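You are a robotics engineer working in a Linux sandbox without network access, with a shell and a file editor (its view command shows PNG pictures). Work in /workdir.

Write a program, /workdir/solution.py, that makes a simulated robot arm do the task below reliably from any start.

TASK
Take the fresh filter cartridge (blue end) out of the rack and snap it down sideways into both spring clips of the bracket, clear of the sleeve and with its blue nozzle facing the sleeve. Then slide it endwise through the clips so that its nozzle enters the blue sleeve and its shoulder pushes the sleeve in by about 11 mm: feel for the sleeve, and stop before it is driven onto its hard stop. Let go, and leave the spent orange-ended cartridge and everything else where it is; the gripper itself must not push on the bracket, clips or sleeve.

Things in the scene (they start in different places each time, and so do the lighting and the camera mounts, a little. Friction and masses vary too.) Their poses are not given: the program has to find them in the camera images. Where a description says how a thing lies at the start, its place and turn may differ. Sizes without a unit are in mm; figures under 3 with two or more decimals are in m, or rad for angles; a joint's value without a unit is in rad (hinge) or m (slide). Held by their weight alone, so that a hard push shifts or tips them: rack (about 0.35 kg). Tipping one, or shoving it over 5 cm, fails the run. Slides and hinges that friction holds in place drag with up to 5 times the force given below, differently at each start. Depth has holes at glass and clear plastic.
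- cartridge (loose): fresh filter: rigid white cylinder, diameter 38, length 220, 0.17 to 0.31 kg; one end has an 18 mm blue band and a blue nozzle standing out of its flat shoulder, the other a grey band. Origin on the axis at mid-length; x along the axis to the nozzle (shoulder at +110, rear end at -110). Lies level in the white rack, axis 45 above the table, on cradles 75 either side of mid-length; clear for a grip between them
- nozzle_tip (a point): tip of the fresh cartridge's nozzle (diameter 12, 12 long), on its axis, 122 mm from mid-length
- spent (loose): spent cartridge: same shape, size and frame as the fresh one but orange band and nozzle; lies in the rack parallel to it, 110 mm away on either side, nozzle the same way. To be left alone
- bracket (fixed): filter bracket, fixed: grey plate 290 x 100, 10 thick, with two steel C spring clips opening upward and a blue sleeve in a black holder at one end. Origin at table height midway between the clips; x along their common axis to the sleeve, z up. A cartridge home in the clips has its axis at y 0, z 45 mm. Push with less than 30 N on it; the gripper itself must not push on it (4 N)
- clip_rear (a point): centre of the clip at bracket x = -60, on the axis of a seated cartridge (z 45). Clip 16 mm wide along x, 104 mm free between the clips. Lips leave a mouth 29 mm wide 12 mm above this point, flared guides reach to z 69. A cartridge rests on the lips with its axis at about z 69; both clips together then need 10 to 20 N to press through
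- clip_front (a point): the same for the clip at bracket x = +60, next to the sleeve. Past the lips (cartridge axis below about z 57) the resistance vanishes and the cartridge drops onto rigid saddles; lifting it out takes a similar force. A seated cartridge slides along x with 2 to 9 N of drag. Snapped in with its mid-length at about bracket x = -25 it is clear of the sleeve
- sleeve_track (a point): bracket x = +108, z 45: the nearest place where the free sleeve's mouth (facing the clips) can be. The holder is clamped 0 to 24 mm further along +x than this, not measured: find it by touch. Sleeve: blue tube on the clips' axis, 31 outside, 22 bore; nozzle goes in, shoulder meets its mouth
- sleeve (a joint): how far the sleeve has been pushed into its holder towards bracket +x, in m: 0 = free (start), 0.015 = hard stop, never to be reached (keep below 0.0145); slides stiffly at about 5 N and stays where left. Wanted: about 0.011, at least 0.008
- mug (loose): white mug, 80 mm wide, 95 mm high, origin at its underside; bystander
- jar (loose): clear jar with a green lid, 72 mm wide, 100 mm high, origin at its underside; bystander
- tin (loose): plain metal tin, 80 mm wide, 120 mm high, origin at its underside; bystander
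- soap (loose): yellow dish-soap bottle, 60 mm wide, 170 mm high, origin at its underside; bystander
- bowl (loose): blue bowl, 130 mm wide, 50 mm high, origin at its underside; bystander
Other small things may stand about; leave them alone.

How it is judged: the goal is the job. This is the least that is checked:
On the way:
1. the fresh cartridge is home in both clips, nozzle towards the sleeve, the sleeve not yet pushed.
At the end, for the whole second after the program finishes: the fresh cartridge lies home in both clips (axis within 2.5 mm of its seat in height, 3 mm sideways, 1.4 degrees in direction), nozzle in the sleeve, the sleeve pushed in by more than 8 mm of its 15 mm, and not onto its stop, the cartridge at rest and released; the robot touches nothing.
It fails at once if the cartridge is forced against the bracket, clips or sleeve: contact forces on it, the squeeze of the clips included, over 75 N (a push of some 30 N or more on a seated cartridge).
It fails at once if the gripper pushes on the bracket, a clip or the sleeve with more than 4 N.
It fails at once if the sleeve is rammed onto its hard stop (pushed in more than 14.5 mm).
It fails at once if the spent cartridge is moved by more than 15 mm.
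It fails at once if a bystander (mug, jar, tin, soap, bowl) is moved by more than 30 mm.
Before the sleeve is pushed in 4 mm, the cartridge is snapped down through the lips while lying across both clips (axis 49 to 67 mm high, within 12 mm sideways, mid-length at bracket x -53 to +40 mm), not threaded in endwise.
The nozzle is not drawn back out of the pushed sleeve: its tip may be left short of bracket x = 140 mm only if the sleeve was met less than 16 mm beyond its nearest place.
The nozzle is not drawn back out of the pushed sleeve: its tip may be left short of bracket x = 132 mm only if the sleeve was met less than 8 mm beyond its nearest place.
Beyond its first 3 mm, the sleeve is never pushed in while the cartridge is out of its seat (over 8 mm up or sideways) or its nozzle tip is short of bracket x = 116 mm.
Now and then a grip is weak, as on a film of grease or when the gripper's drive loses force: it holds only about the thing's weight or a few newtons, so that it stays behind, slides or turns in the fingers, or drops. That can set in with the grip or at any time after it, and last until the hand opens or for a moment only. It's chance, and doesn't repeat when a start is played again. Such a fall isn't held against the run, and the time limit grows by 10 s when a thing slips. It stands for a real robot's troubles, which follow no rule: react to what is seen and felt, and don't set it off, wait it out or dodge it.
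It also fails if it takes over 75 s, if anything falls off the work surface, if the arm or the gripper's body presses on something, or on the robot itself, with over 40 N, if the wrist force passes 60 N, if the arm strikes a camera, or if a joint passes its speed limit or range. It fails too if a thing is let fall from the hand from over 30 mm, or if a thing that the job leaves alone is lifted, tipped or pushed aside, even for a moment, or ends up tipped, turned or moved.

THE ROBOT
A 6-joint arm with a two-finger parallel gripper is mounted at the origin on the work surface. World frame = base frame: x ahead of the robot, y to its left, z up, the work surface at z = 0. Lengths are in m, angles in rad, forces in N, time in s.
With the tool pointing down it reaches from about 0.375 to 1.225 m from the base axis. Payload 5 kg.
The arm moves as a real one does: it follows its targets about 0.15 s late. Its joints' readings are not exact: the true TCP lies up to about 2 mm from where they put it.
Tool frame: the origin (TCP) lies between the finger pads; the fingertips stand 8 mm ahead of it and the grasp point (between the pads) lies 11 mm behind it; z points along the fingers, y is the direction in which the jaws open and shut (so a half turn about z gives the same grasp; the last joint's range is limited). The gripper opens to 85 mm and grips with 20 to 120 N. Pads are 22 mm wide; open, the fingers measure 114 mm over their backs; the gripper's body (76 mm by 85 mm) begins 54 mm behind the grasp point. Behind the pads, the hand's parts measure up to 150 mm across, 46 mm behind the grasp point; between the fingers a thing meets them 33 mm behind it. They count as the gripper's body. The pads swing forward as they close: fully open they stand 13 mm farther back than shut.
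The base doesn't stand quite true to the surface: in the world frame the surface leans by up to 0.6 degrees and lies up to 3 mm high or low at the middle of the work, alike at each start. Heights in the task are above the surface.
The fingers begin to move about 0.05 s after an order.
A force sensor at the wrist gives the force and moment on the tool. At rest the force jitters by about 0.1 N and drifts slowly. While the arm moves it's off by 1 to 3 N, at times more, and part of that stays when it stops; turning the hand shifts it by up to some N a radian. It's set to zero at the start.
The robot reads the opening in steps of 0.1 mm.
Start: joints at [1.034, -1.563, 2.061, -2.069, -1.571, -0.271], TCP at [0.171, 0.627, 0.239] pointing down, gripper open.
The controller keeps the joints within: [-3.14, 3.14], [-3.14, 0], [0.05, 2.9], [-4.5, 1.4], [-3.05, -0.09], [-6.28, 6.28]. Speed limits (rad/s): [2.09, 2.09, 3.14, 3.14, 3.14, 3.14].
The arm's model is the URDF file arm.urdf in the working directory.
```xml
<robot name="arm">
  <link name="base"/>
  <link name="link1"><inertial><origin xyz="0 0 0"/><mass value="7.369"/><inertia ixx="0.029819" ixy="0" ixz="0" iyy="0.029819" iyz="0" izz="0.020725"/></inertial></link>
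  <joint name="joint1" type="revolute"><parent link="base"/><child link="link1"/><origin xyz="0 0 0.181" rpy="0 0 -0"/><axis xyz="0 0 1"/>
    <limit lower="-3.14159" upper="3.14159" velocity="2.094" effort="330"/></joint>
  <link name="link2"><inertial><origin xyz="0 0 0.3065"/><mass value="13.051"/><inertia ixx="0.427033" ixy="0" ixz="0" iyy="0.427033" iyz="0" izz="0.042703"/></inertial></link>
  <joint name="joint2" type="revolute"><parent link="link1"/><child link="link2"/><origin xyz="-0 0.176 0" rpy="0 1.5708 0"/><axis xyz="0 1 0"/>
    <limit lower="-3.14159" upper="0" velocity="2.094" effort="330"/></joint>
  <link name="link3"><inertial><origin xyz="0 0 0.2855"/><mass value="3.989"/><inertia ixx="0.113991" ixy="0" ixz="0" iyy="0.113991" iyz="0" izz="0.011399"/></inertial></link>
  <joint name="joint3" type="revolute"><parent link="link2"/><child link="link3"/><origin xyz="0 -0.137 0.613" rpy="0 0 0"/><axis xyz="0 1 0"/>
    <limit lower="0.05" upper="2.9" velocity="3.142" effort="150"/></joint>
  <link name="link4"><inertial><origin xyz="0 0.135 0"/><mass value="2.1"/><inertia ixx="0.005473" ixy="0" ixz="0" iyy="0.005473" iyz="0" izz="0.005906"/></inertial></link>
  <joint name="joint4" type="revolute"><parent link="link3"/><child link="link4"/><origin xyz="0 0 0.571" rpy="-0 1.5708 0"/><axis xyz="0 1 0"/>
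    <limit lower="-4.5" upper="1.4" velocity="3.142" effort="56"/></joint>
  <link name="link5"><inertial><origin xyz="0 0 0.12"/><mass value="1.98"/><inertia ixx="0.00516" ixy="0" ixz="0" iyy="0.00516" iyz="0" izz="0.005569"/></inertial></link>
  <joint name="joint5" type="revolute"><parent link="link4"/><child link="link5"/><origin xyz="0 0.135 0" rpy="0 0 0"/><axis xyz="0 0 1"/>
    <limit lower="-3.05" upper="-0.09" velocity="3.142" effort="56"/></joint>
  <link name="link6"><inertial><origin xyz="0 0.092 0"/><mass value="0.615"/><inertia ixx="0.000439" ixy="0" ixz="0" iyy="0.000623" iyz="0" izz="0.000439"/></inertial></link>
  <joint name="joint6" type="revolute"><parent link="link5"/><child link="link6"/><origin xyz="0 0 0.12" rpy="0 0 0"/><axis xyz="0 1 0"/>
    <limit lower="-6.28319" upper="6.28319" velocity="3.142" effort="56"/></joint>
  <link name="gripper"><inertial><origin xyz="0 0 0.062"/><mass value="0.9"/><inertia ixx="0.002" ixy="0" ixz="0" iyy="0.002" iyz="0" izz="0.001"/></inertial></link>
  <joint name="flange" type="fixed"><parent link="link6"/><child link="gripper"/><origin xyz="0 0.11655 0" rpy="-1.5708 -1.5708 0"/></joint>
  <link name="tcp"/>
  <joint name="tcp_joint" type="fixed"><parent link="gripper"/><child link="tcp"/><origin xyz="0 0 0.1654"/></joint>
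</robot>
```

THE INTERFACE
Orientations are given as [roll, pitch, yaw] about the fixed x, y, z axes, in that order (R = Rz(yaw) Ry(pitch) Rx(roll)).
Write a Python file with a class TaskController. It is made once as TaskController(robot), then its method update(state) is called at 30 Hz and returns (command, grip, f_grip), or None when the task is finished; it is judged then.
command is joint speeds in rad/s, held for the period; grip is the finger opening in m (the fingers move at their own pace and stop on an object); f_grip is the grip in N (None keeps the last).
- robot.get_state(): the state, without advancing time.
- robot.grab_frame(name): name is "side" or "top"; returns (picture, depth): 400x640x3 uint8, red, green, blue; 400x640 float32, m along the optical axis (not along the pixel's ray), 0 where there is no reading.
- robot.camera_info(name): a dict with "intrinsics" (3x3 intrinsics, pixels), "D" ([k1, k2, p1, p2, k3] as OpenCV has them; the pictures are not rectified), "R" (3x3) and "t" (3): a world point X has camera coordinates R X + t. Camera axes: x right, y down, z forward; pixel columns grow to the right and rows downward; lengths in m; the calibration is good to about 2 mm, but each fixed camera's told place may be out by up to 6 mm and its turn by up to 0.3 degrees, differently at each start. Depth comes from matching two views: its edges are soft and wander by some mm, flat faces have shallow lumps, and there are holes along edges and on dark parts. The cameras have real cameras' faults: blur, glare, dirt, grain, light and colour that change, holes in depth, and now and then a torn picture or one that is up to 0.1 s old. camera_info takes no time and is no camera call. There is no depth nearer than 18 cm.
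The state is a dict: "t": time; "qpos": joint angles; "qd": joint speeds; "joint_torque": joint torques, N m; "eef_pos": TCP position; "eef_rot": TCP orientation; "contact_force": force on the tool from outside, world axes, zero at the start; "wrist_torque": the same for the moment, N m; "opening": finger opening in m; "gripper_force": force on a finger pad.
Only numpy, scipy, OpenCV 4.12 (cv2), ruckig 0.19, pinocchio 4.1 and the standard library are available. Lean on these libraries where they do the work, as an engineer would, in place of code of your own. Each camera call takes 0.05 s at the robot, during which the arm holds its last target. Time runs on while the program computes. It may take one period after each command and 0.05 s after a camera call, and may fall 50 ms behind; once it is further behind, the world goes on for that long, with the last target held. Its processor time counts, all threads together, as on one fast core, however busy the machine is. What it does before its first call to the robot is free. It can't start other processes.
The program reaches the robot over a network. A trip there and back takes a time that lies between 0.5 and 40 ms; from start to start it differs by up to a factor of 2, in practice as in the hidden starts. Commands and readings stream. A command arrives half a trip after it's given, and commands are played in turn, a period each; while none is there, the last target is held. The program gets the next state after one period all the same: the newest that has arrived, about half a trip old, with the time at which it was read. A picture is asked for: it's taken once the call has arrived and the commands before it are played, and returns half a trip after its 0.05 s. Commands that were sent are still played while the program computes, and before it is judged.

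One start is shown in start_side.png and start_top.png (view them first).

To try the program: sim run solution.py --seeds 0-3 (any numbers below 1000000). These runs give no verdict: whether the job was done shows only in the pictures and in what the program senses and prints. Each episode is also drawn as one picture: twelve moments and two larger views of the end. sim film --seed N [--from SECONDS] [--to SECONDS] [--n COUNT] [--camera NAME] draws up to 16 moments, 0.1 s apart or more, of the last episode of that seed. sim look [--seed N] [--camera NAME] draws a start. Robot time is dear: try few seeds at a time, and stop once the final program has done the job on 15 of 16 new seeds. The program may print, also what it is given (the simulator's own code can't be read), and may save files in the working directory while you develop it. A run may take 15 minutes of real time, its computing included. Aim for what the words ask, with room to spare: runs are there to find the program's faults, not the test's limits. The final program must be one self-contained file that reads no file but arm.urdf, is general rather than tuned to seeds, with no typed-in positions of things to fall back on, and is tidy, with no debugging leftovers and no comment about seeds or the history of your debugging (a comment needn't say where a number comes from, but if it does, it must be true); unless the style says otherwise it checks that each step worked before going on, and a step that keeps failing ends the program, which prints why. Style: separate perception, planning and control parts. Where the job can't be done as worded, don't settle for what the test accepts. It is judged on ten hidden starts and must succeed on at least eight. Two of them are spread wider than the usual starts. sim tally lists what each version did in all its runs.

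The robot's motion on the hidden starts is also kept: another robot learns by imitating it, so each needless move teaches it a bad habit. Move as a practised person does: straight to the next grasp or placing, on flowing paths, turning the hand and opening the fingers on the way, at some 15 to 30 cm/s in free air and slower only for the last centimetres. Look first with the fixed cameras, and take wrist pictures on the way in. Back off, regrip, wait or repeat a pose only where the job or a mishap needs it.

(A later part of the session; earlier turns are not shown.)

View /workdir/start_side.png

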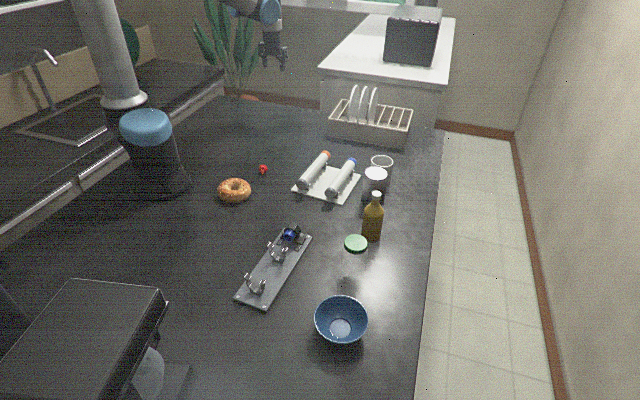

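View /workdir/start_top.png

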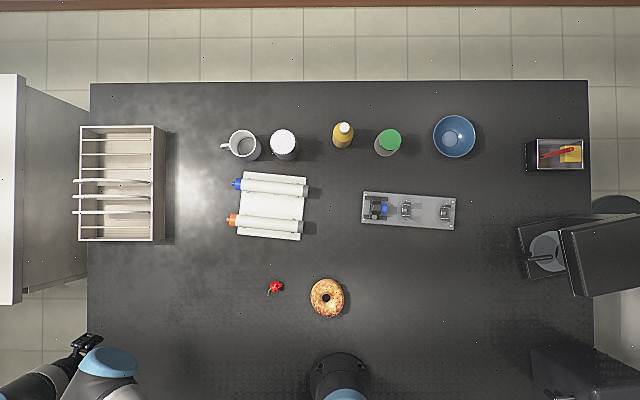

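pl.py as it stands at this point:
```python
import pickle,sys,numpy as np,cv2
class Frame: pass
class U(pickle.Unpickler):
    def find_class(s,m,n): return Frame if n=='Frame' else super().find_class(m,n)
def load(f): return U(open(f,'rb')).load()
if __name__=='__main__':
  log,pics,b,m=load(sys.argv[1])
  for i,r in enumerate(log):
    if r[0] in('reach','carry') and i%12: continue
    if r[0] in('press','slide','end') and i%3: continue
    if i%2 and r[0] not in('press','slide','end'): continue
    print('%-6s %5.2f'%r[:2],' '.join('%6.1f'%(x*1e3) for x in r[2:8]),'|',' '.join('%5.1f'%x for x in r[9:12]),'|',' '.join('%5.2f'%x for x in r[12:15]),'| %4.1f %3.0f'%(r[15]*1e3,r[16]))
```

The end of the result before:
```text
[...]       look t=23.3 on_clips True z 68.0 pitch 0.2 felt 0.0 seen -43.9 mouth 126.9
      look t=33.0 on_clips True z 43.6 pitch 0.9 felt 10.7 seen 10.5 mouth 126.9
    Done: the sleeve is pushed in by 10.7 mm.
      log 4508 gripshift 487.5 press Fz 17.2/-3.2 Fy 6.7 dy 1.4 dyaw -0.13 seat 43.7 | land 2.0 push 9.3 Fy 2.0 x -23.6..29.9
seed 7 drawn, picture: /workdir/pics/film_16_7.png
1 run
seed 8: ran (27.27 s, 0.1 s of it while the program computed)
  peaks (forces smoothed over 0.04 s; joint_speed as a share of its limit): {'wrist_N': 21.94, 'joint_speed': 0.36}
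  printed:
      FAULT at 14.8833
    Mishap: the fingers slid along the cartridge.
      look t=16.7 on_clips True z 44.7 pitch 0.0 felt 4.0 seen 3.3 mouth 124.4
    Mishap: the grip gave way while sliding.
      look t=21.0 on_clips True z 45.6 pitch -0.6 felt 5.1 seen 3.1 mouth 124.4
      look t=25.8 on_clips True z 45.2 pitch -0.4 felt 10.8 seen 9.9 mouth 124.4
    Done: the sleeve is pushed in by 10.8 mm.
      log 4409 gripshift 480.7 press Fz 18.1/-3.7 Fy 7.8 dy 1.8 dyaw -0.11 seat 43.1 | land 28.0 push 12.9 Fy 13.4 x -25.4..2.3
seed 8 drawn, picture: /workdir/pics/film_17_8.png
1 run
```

```bash
cd /workdir; cat > seg.py <<'E'
from pl import *
import sys
log=load(f'data/log_{sys.argv[1]}.pkl')[0];a,b=map(float,sys.argv[2:4]);k=int(sys.argv[4]) if len(sys.argv)>4 else 1
for r in log[::k]:
    if a<r[1]<b: print('%-6s %5.2f'%r[:2],' '.join('%6.1f'%(x*1e3) for x in r[2:8]),'|',' '.join('%5.1f'%x for x in r[9:12]),'|',' '.join('%5.2f'%x for x in r[12:15]),'| %4.1f %3.0f %4.1f'%(r[15]*1e3,r[16],r[17]*1e3))
E
python3 seg.py 4508 8.5 13.3 4; echo; python3 seg.py 4508 16.7 17.6;echo; python3 seg.py 4409 18.6 19.7;echo;  python3 seg.py 4409 22.9 24.4
```

View /workdir/pics/film_15_6.png

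```text
press   8.57  -24.4   -1.2   66.6  -24.4   -0.6   65.1 |   0.0   6.4  12.0 |  1.59 -0.34  0.21 | 36.2  81  0.0
press   8.70  -24.5   -0.8   65.5  -24.4    0.1   64.5 |  -0.2   5.5   9.3 |  1.39 -0.18  0.29 | 37.3  80  0.0
press   8.83  -24.5   -0.2   64.7  -24.4    0.2   62.5 |   0.4   1.3   6.6 |  0.31 -0.09 -0.03 | 37.9  80  0.0
press   8.97  -24.6   -0.1   63.2  -24.4    0.2   60.5 |   0.0   0.5   6.6 |  0.14 -0.02 -0.02 | 37.9  80  0.0
press   9.10  -24.6   -0.1   61.3  -24.4    0.2   58.9 |  -0.2   0.2   6.1 |  0.10  0.00 -0.03 | 37.9  80  0.0
press   9.23  -24.6   -0.1   59.6  -24.4    0.2   57.9 |   0.1   0.6   6.5 |  0.10  0.00 -0.03 | 37.9  80  0.0
press   9.37  -24.6   -0.0   58.4  -24.4    0.2   57.3 |  -0.3   0.4   6.7 |  0.11  0.01 -0.02 | 37.9  80  0.0
press   9.50  -24.6   -0.0   57.7  -24.4    0.2   56.8 |  -0.5   0.8   6.8 |  0.12  0.01 -0.03 | 37.9  80  0.0
press   9.63  -24.6   -0.0   57.2  -24.4    0.2   56.5 |   0.0   0.7   7.1 |  0.12 -0.00 -0.03 | 37.9  80  0.0
press   9.77  -24.6   -0.1   56.9  -24.4    0.2   56.2 |  -0.1   0.7   7.1 |  0.11  0.00 -0.02 | 37.9  80  0.0
press   9.90  -24.6   -0.0   56.5  -24.4    0.2   55.9 |  -0.2   0.4   6.9 |  0.11  0.00 -0.03 | 37.9  80  0.0
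press  10.03  -24.6   -0.0   56.3  -24.4    0.2   55.7 |  -0.5   0.6   7.0 |  0.10  0.00 -0.03 | 37.9  80  0.0
press  10.17  -24.6   -0.0   56.0  -24.4    0.2   55.4 |  -0.4   0.3   6.9 |  0.11  0.00 -0.02 | 37.9  80  0.0
press  10.30  -24.6   -0.0   55.7  -24.4    0.2   55.1 |  -0.2   0.4   7.1 |  0.11  0.00 -0.03 | 37.9  80  0.0
press  10.43  -24.6   -0.0   55.4  -24.4    0.2   54.8 |  -0.2   0.4   7.0 |  0.10 -0.00 -0.03 | 37.9  80  0.0
press  10.57  -24.6   -0.0   55.1  -24.4    0.2   54.5 |   0.0   0.4   7.0 |  0.10  0.01 -0.03 | 37.9  80  0.0
press  10.70  -24.6   -0.0   54.8  -24.4    0.2   54.2 |  -0.0   0.6   6.8 |  0.10  0.00 -0.03 | 37.9  80  0.0
press  10.83  -24.6   -0.0   54.5  -24.4    0.2   53.9 |  -0.1   0.5   7.2 |  0.11  0.01 -0.02 | 37.9  80  0.0
press  10.97  -24.6   -0.0   54.2  -24.4    0.2   53.6 |  -0.1   0.4   6.9 |  0.10 -0.00 -0.03 | 37.9  80  0.0
press  11.10  -24.6   -0.0   53.9  -24.4    0.2   53.3 |   0.1   0.5   7.0 |  0.10 -0.00 -0.03 | 37.9  80  0.0
press  11.23  -24.6   -0.0   53.6  -24.4    0.2   53.0 |   0.0   0.5   6.9 |  0.10  0.01 -0.03 | 37.9  80  0.0
press  11.37  -24.6   -0.0   53.3  -24.4    0.2   52.7 |  -0.2   0.5   6.9 |  0.10 -0.00 -0.03 | 37.9  80  0.0
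press  11.50  -24.6   -0.0   53.0  -24.4    0.2   52.4 |  -0.2   0.3   7.0 |  0.09  0.01 -0.03 | 37.9  80  0.0
press  11.63  -24.6   -0.0   52.7  -24.4    0.2   52.1 |  -0.5   0.2   7.0 |  0.10  0.00 -0.02 | 37.9  80  0.0
press  11.77  -24.6   -0.0   52.4  -24.4    0.2   51.8 |  -0.6   0.1   6.8 |  0.11  0.00 -0.02 | 37.9  80  0.0
press  11.90  -24.6   -0.0   52.1  -24.4    0.2   51.5 |   0.2   0.5   7.0 |  0.11  0.00 -0.03 | 37.9  80  0.0
press  12.03  -24.6   -0.0   51.8  -24.4    0.2   51.3 |  -0.3   0.5   6.8 |  0.11  0.01 -0.03 | 37.9  80  0.0
press  12.17  -24.6   -0.0   51.6  -24.4    0.2   51.0 |  -0.3   0.1   7.0 |  0.10  0.01 -0.03 | 37.9  80  0.0
press  12.30  -24.6   -0.0   51.3  -24.4    0.2   50.7 |  -0.2   0.2   7.1 |  0.11  0.01 -0.03 | 37.9  80  0.0
press  12.43  -24.6   -0.0   51.0  -24.4    0.2   50.4 |  -0.4   0.6   7.0 |  0.11  0.01 -0.02 | 37.9  80  0.0
press  12.57  -24.6   -0.0   50.7  -24.4    0.2   50.1 |  -0.1   0.4   7.0 |  0.11  0.01 -0.02 | 37.9  80  0.0
press  12.70  -24.6   -0.0   50.4  -24.4    0.2   49.8 |  -0.2   0.7   7.1 |  0.11  0.00 -0.03 | 37.9  80  0.0
press  12.83  -24.6   -0.0   50.1  -24.4    0.2   49.5 |  -0.3   0.3   7.0 |  0.09  0.00 -0.03 | 37.9  80  0.0
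let_go 12.97  -24.6   -0.0   49.8  -24.4    0.2   49.3 |  -0.2   0.3   6.7 |  0.10  0.01 -0.02 | 37.9  80  0.0
let_go 13.10  -24.4    0.2   49.4  -24.4    0.2   49.3 |  -0.1   0.3   2.3 |  0.02 -0.01  0.00 | 48.7   0  0.0
let_go 13.23  -24.4    0.2   49.4  -24.4    0.2   53.1 |  -0.0   0.3   2.2 |  0.00 -0.00  0.00 | 60.0   0  0.0

grip   16.73  -23.7   -1.4   66.4  -23.7   -1.4   66.4 |   0.1   0.1  -0.0 |  0.00 -0.00 -0.00 | 48.7   0  0.0
grip   16.76  -23.7   -1.4   66.4  -23.7   -1.4   66.4 |   0.3   0.1  -0.1 |  0.01 -0.01  0.00 | 47.6   0  0.0
grip   16.79  -23.7   -1.4   66.4  -23.7   -1.4   66.4 |   0.2   0.1  -0.1 |  0.00 -0.00  0.01 | 46.4   0  0.0
grip   16.82  -23.7   -1.4   66.4  -23.7   -1.4   66.4 |   0.0  -0.1  -0.2 |  0.00 -0.01  0.00 | 45.2   0  0.0
grip   16.86  -23.7   -1.4   66.4  -23.7   -1.4   66.4 |  -0.0   0.1   0.0 | -0.00 -0.00  0.00 | 44.1   0  0.0
grip   16.89  -23.7   -1.4   66.4  -23.7   -1.4   66.4 |   0.1   0.1  -0.1 |  0.00 -0.01  0.00 | 42.9   0  0.0
grip   16.93  -23.7   -1.4   66.4  -23.7   -1.4   66.4 |   0.3   0.3  -0.0 | -0.00 -0.00  0.01 | 41.7   0  0.0
grip   16.96  -23.7   -1.4   66.4  -23.7   -1.4   66.4 |   0.1   1.4   1.1 |  0.43 -0.00 -0.02 | 40.6   1  0.0
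grip   16.99  -23.7   -1.3   66.4  -23.7   -1.4   66.4 |  -1.1   2.3   0.7 |  0.60  0.31  0.01 | 39.4   1  0.0
grip   17.02  -23.7   -1.2   66.3  -23.7   -1.4   66.4 |  -3.1   8.6   1.3 |  1.99  0.77  0.02 | 37.7   5  0.0
press  17.06  -23.7   -1.1   66.3  -23.7   -1.2   66.3 |  -0.7   6.4   4.8 |  1.80  0.20  0.04 | 36.1  79  0.0
press  17.09  -23.6   -1.0   66.2  -23.7   -1.0   66.1 |  -1.2   6.1   5.3 |  1.71  0.26  0.04 | 36.1  79  0.0
press  17.12  -23.6   -1.0   66.2  -23.7   -0.8   66.0 |  -0.7   6.0   5.5 |  1.69  0.21  0.02 | 36.1  79  0.0
press  17.16  -23.7   -1.0   66.2  -23.7   -0.6   65.8 |  -0.7   5.8   6.4 |  1.63  0.16  0.04 | 36.1  80  0.0
press  17.19  -23.7   -0.9   66.2  -23.7   -0.5   65.6 |  -0.4   5.7   7.6 |  1.58  0.11  0.02 | 36.1  80  0.0
press  17.23  -23.7   -0.9   66.1  -23.7   -0.3   65.4 |   0.4   5.9   9.3 |  1.51 -0.03  0.01 | 36.1  80  0.0
press  17.26  -23.7   -0.8   66.1  -23.7   -0.1   65.2 |   0.5   5.3  10.5 |  1.42 -0.17 -0.00 | 36.1  80  0.0
press  17.29  -23.7   -0.7   65.9  -23.7   -0.1   64.9 |  -0.8   3.8   5.1 |  1.09  0.20 -0.04 | 37.0  33  0.0
let_go 17.32  -23.7   -0.5   65.7  -23.7   -0.1   64.9 |  -0.1   2.6   4.4 |  0.77  0.07 -0.03 | 37.4  19  0.0
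let_go 17.36  -23.7   -0.4   65.6  -23.7   -0.1   64.9 |   0.9   2.8   9.9 |  0.73 -0.24 -0.04 | 37.4  20  0.0
let_go 17.39  -23.8   -0.4   65.5  -23.7   -0.1   64.9 |   0.0  -0.1   2.5 | -0.03 -0.01  0.00 | 38.8   0  0.0
let_go 17.43  -23.7   -0.3   65.3  -23.7   -0.1   64.9 |   0.0   0.1   2.3 |  0.01 -0.01  0.00 | 43.3   0  0.0
let_go 17.46  -23.7   -0.2   65.1  -23.7   -0.1   64.9 |   0.1   0.1   2.1 |  0.01 -0.02  0.00 | 48.2   0  0.0
let_go 17.49  -23.7   -0.1   65.0  -23.7   -0.1   65.1 |  -0.0  -0.1   2.0 |  0.01 -0.01  0.00 | 53.1   0  0.0
let_go 17.52  -23.7   -0.1   64.9  -23.7   -0.1   65.7 |  -0.1   0.0   2.0 |  0.01 -0.00  0.00 | 58.0   0  0.0
let_go 17.56  -23.7   -0.1   64.9  -23.7   -0.1   66.8 |   0.1   0.2   2.0 |  0.01 -0.00 -0.00 | 59.8   0  0.0
let_go 17.59  -23.7   -0.1   65.0  -23.7   -0.1   68.7 |   0.0   0.1   2.3 |  0.00 -0.00 -0.00 | 60.0   0  0.0

grip   18.61   -4.2   -0.6   42.7   -4.2   -0.6   42.7 |   0.0   0.0   0.2 | -0.00  0.00 -0.00 | 55.7   0  3.6
grip   18.64   -4.2   -0.6   42.7   -4.2   -0.6   42.7 |   0.1   0.0  -0.1 |  0.00  0.00  0.00 | 54.6   0  3.6
grip   18.68   -4.2   -0.6   42.7   -4.2   -0.6   42.7 |  -0.1   0.0   0.1 | -0.00 -0.00 -0.00 | 53.4   0  3.6
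grip   18.71   -4.2   -0.6   42.7   -4.2   -0.6   42.7 |   0.0   0.1   0.1 | -0.01 -0.00  0.00 | 52.2   0  3.6
grip   18.74   -4.2   -0.6   42.7   -4.2   -0.6   42.7 |   0.3   0.2  -0.0 | -0.01 -0.00 -0.00 | 51.1   0  3.6
grip   18.77   -4.2   -0.6   42.7   -4.2   -0.6   42.7 |  -0.1   0.0   0.2 | -0.00  0.00  0.00 | 49.9   0  3.6
grip   18.81   -4.2   -0.6   42.7   -4.2   -0.6   42.7 |  -0.2   0.0   0.0 |  0.01 -0.00 -0.00 | 48.7   0  3.6
grip   18.84   -4.2   -0.6   42.7   -4.2   -0.6   42.7 |   0.1   0.0  -0.2 | -0.01 -0.00 -0.00 | 47.6   0  3.6
grip   18.88   -4.2   -0.6   42.7   -4.2   -0.6   42.7 |   0.3   0.2   0.1 | -0.00 -0.00 -0.00 | 46.4   0  3.6
grip   18.91   -4.2   -0.6   42.7   -4.2   -0.6   42.7 |  -0.1   0.1  -0.2 | -0.01 -0.00 -0.00 | 45.2   0  3.6
grip   18.94   -4.2   -0.6   42.7   -4.2   -0.6   42.7 |   0.0  -0.1   0.2 | -0.00  0.00  0.00 | 44.1   0  3.6
grip   18.98   -4.2   -0.6   42.7   -4.2   -0.6   42.7 |  -0.2   0.2  -0.1 | -0.00 -0.00  0.00 | 42.9   0  3.6
grip   19.01   -4.2   -0.6   42.7   -4.2   -0.6   42.7 |   0.1   0.0   0.0 |  0.00 -0.00  0.00 | 41.7   0  3.6
grip   19.04   -4.2   -0.6   42.7   -4.2   -0.6   42.7 |  -0.1   0.0   0.1 | -0.00 -0.00  0.00 | 40.6   0  3.6
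grip   19.07   -4.2   -0.6   42.7   -4.2   -0.6   42.7 |   0.1   0.1   0.1 | -0.00  0.00 -0.00 | 39.4   0  3.6
grip   19.11   -4.2   -0.6   42.7   -4.2   -0.6   42.7 |  -0.1   8.3   7.9 |  2.35  0.05 -0.01 | 37.7   7  3.6
slide  19.14   -4.2   -0.6   42.9   -3.8   -0.6   42.8 |  -0.4  13.3  27.9 |  3.53  0.15 -0.01 | 36.3  77  3.6
slide  19.18   -4.2   -0.6   42.9   -3.4   -0.5   42.9 |  -0.6  11.2  21.9 |  3.02  0.21 -0.02 | 36.3  78  3.6
slide  19.21   -4.1   -0.6   42.9   -3.0   -0.4   43.0 |  -1.6  10.0  19.7 |  2.66  0.47 -0.01 | 36.3  78  3.7
slide  19.24   -4.1   -0.6   43.0   -2.6   -0.4   43.1 |  -3.8   8.6  17.1 |  2.29  1.10  0.01 | 36.3  78  3.8
slide  19.27   -4.0   -0.6   43.0   -2.2   -0.4   43.1 |  -8.2   6.8  13.4 |  1.83  2.18  0.03 | 36.3  79  3.8
slide  19.31   -3.9   -0.5   43.0   -1.8   -0.4   43.1 |   1.3   0.7   0.9 |  0.29 -0.39 -0.03 | 36.2  80  3.9
slide  19.34   -3.5   -0.5   43.0   -1.4   -0.4   43.1 |  -6.7  -0.2   2.2 | -0.01  1.74  0.03 | 36.2  80  4.3
slide  19.38   -3.2   -0.5   43.0   -1.0   -0.4   43.1 |  -2.9  -1.7  -1.1 | -0.30  0.74  0.01 | 36.5  61  4.6
slide  19.41   -2.8   -0.5   43.1   -0.6   -0.4   43.1 |  -1.9  -0.6   2.5 | -0.16  0.59  0.02 | 37.3  25  5.1
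let_go 19.44   -2.3   -0.4   43.1   -0.6   -0.4   43.1 |  -1.5  -0.4   2.5 | -0.12  0.47  0.02 | 37.4  19  5.1
let_go 19.48   -2.0   -0.5   43.1   -0.6   -0.4   43.1 | -10.6  -0.1   2.1 | -0.04  2.78  0.04 | 37.4  20  5.1
let_go 19.51   -1.7   -0.4   43.1   -0.6   -0.4   43.1 |   0.0  -0.0   2.1 |  0.03 -0.02  0.00 | 38.8   0  5.1
let_go 19.54   -1.3   -0.4   43.1   -0.6   -0.4   43.1 |   0.1  -0.2   2.6 |  0.01 -0.03  0.00 | 43.3   0  5.1
let_go 19.57   -1.0   -0.4   43.1   -0.6   -0.4   43.2 |   0.1  -0.2   2.3 |  0.00 -0.02  0.00 | 48.2   0  5.1
let_go 19.61   -0.8   -0.4   43.1   -0.6   -0.4   43.4 |   0.1   0.0   2.4 |  0.00 -0.01 -0.00 | 53.1   0  5.1
let_go 19.64   -0.7   -0.4   43.1   -0.6   -0.4   44.0 |   0.1  -0.1   2.5 | -0.00 -0.01  0.00 | 58.0   0  5.1
let_go 19.68   -0.7   -0.4   43.2   -0.6   -0.4   45.1 |   0.2   0.0   2.5 | -0.00 -0.00  0.00 | 59.8   0  5.1

grip   22.91   -4.3   -0.6   43.6   -4.3   -0.6   43.6 |   0.1   0.1   0.2 |  0.00  0.00 -0.00 | 54.6   0  4.1
grip   22.94   -4.3   -0.6   43.6   -4.3   -0.6   43.6 |   0.1  -0.3   0.2 | -0.00  0.00 -0.00 | 53.4   0  4.1
grip   22.98   -4.3   -0.6   43.6   -4.3   -0.6   43.6 |   0.0  -0.2   0.1 | -0.01  0.00  0.00 | 52.2   0  4.1
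grip   23.01   -4.3   -0.6   43.5   -4.3   -0.6   43.6 |  -0.0  -0.2   0.2 | -0.00  0.00 -0.01 | 51.1   0  4.1
grip   23.04   -4.3   -0.6   43.5   -4.3   -0.6   43.6 |  -0.0  -0.1  -0.2 |  0.01  0.00  0.00 | 49.9   0  4.1
grip   23.07   -4.3   -0.6   43.6   -4.3   -0.6   43.6 |  -0.1   0.0   0.3 |  0.00  0.01 -0.00 | 48.7   0  4.1
grip   23.11   -4.3   -0.6   43.6   -4.3   -0.6   43.6 |   0.0   0.2  -0.0 |  0.00  0.00  0.00 | 47.6   0  4.1
grip   23.14   -4.3   -0.6   43.6   -4.3   -0.6   43.6 |   0.1  -0.1   0.2 |  0.01  0.00 -0.01 | 46.4   0  4.1
grip   23.18   -4.3   -0.6   43.6   -4.3   -0.6   43.6 |  -0.1   0.0  -0.0 |  0.00  0.00 -0.01 | 45.2   0  4.1
grip   23.21   -4.3   -0.6   43.5   -4.3   -0.6   43.6 |   0.1   0.0   0.3 |  0.00  0.00  0.00 | 44.1   0  4.1
grip   23.24   -4.3   -0.6   43.6   -4.3   -0.6   43.6 |   0.1   0.1   0.2 | -0.00  0.00  0.00 | 42.9   0  4.1
grip   23.27   -4.3   -0.6   43.6   -4.3   -0.6   43.6 |  -0.1   0.3   0.5 |  0.00  0.00  0.00 | 41.7   0  4.1
grip   23.31   -4.3   -0.6   43.5   -4.3   -0.6   43.6 |   0.2  -0.2  -0.0 |  0.00 -0.00 -0.01 | 40.6   0  4.1
grip   23.34   -4.3   -0.6   43.5   -4.3   -0.6   43.6 |   0.0  -0.0   0.1 |  0.00  0.01  0.00 | 39.4   0  4.1
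grip   23.38   -4.3   -0.6   43.6   -4.3   -0.6   43.6 |  -0.1   7.9   7.5 |  2.22  0.06 -0.01 | 37.7   7  4.1
slide  23.41   -4.3   -0.6   43.7   -3.9   -0.6   43.7 |  -0.4  13.4  28.0 |  3.54  0.16 -0.01 | 36.3  77  4.1
slide  23.44   -4.3   -0.6   43.7   -3.5   -0.5   43.8 |  -0.5  11.2  21.7 |  3.03  0.21 -0.00 | 36.3  78  4.1
slide  23.48   -4.2   -0.6   43.8   -3.1   -0.5   43.8 |  -1.4   9.7  19.7 |  2.68  0.48 -0.00 | 36.3  78  4.1
slide  23.51   -4.1   -0.6   43.8   -2.7   -0.4   43.9 |  -4.0   8.4  16.7 |  2.29  1.10  0.00 | 36.3  78  4.2
slide  23.54   -4.1   -0.6   43.8   -2.3   -0.4   44.0 |  -8.3   6.9  13.6 |  1.84  2.18  0.03 | 36.2  79  4.3
slide  23.57   -4.0   -0.5   43.9   -1.9   -0.3   44.0 | -12.9   5.2  10.5 |  1.37  3.45  0.05 | 36.2  79  4.4
slide  23.61   -3.8   -0.5   43.9   -1.5   -0.3   44.0 | -12.5   3.4   7.1 |  0.89  3.28  0.06 | 36.2  79  4.5
slide  23.64   -3.5   -0.5   43.9   -1.1   -0.3   44.0 | -11.4   1.4   3.8 |  0.37  3.00  0.06 | 36.2  80  4.8
slide  23.68   -3.2   -0.5   43.9   -0.7   -0.3   44.0 | -10.5  -0.2   1.7 | -0.04  2.77  0.05 | 36.2  80  5.2
slide  23.71   -2.8   -0.4   44.0   -0.3   -0.3   44.0 | -10.2  -0.7   0.6 | -0.24  2.65  0.03 | 36.2  80  5.6
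slide  23.74   -2.4   -0.4   44.0    0.1   -0.3   44.0 |  -9.6  -1.3  -0.2 | -0.35  2.58  0.01 | 36.2  80  6.0
slide  23.77   -2.0   -0.4   44.0    0.5   -0.3   44.0 |  -9.6  -1.6  -0.8 | -0.42  2.51  0.00 | 36.2  80  6.4
slide  23.81   -1.6   -0.4   44.0    0.9   -0.4   44.0 |  -9.6  -2.1  -1.0 | -0.46  2.48 -0.00 | 36.2  80  6.8
slide  23.84   -1.2   -0.4   44.0    1.3   -0.4   44.0 |  -9.6  -1.9  -1.4 | -0.47  2.46  0.00 | 36.2  80  7.2
slide  23.88   -0.8   -0.4   44.0    1.7   -0.4   44.0 |  -9.7  -1.6  -1.3 | -0.47  2.46 -0.01 | 36.2  80  7.6
slide  23.91   -0.4   -0.4   44.0    2.1   -0.4   44.0 |  -9.6  -1.7  -1.1 | -0.45  2.47  0.00 | 36.2  80  8.0
slide  23.94    0.0   -0.4   44.0    2.4   -0.4   44.0 |  -9.6  -1.5  -0.8 | -0.42  2.49  0.01 | 36.2  80  8.4
slide  23.98    0.4   -0.4   44.0    2.6   -0.4   44.0 |  -9.6  -1.4  -0.6 | -0.39  2.51  0.02 | 36.2  80  8.8
slide  24.01    0.8   -0.4   44.0    2.8   -0.4   44.0 | -10.0  -1.0  -0.4 | -0.34  2.53  0.03 | 36.2  80  9.2
slide  24.04    1.2   -0.4   44.0    2.9   -0.4   44.0 |  -9.7  -1.1  -0.6 | -0.30  2.54  0.04 | 36.2  80  9.6
slide  24.07    1.5   -0.4   44.0    3.0   -0.4   44.0 | -10.1  -1.0  -0.3 | -0.26  2.55  0.05 | 36.2  80  9.9
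slide  24.11    1.8   -0.4   44.0    3.0   -0.4   44.0 | -10.0  -0.7   0.3 | -0.23  2.57  0.05 | 36.2  80 10.2
slide  24.14    2.0   -0.4   44.0    3.1   -0.4   44.0 |  -9.9  -0.8   0.3 | -0.21  2.58  0.06 | 36.2  80 10.4
slide  24.18    2.2   -0.4   44.0    3.1   -0.4   44.0 | -10.1  -0.5   0.4 | -0.17  2.60  0.07 | 36.2  80 10.5
slide  24.21    2.3   -0.4   44.0    3.2   -0.4   44.0 |  -9.9  -0.6   0.2 | -0.15  2.61  0.07 | 36.2  80 10.7
let_go 24.24    2.4   -0.4   44.0    3.2   -0.4   44.0 | -10.2  -0.5   0.4 | -0.13  2.61  0.08 | 36.2  80 10.8
let_go 24.27    2.5   -0.4   44.0    3.2   -0.4   44.0 | -10.3  -0.5   0.5 | -0.13  2.62  0.07 | 36.2  80 10.8
let_go 24.31    2.6   -0.4   44.0    3.2   -0.4   44.0 |  -6.7  -1.3  -4.7 | -0.30  1.78 -0.03 | 37.6  10 10.8
let_go 24.34    2.9   -0.3   43.9    3.2   -0.4   44.0 |  -0.1  -0.0   2.5 | -0.00 -0.02  0.00 | 42.1   0 10.8
let_go 24.38    3.0   -0.4   44.0    3.2   -0.4   44.0 |   0.1   0.0   2.3 |  0.00 -0.02 -0.01 | 47.0   0 10.8
```

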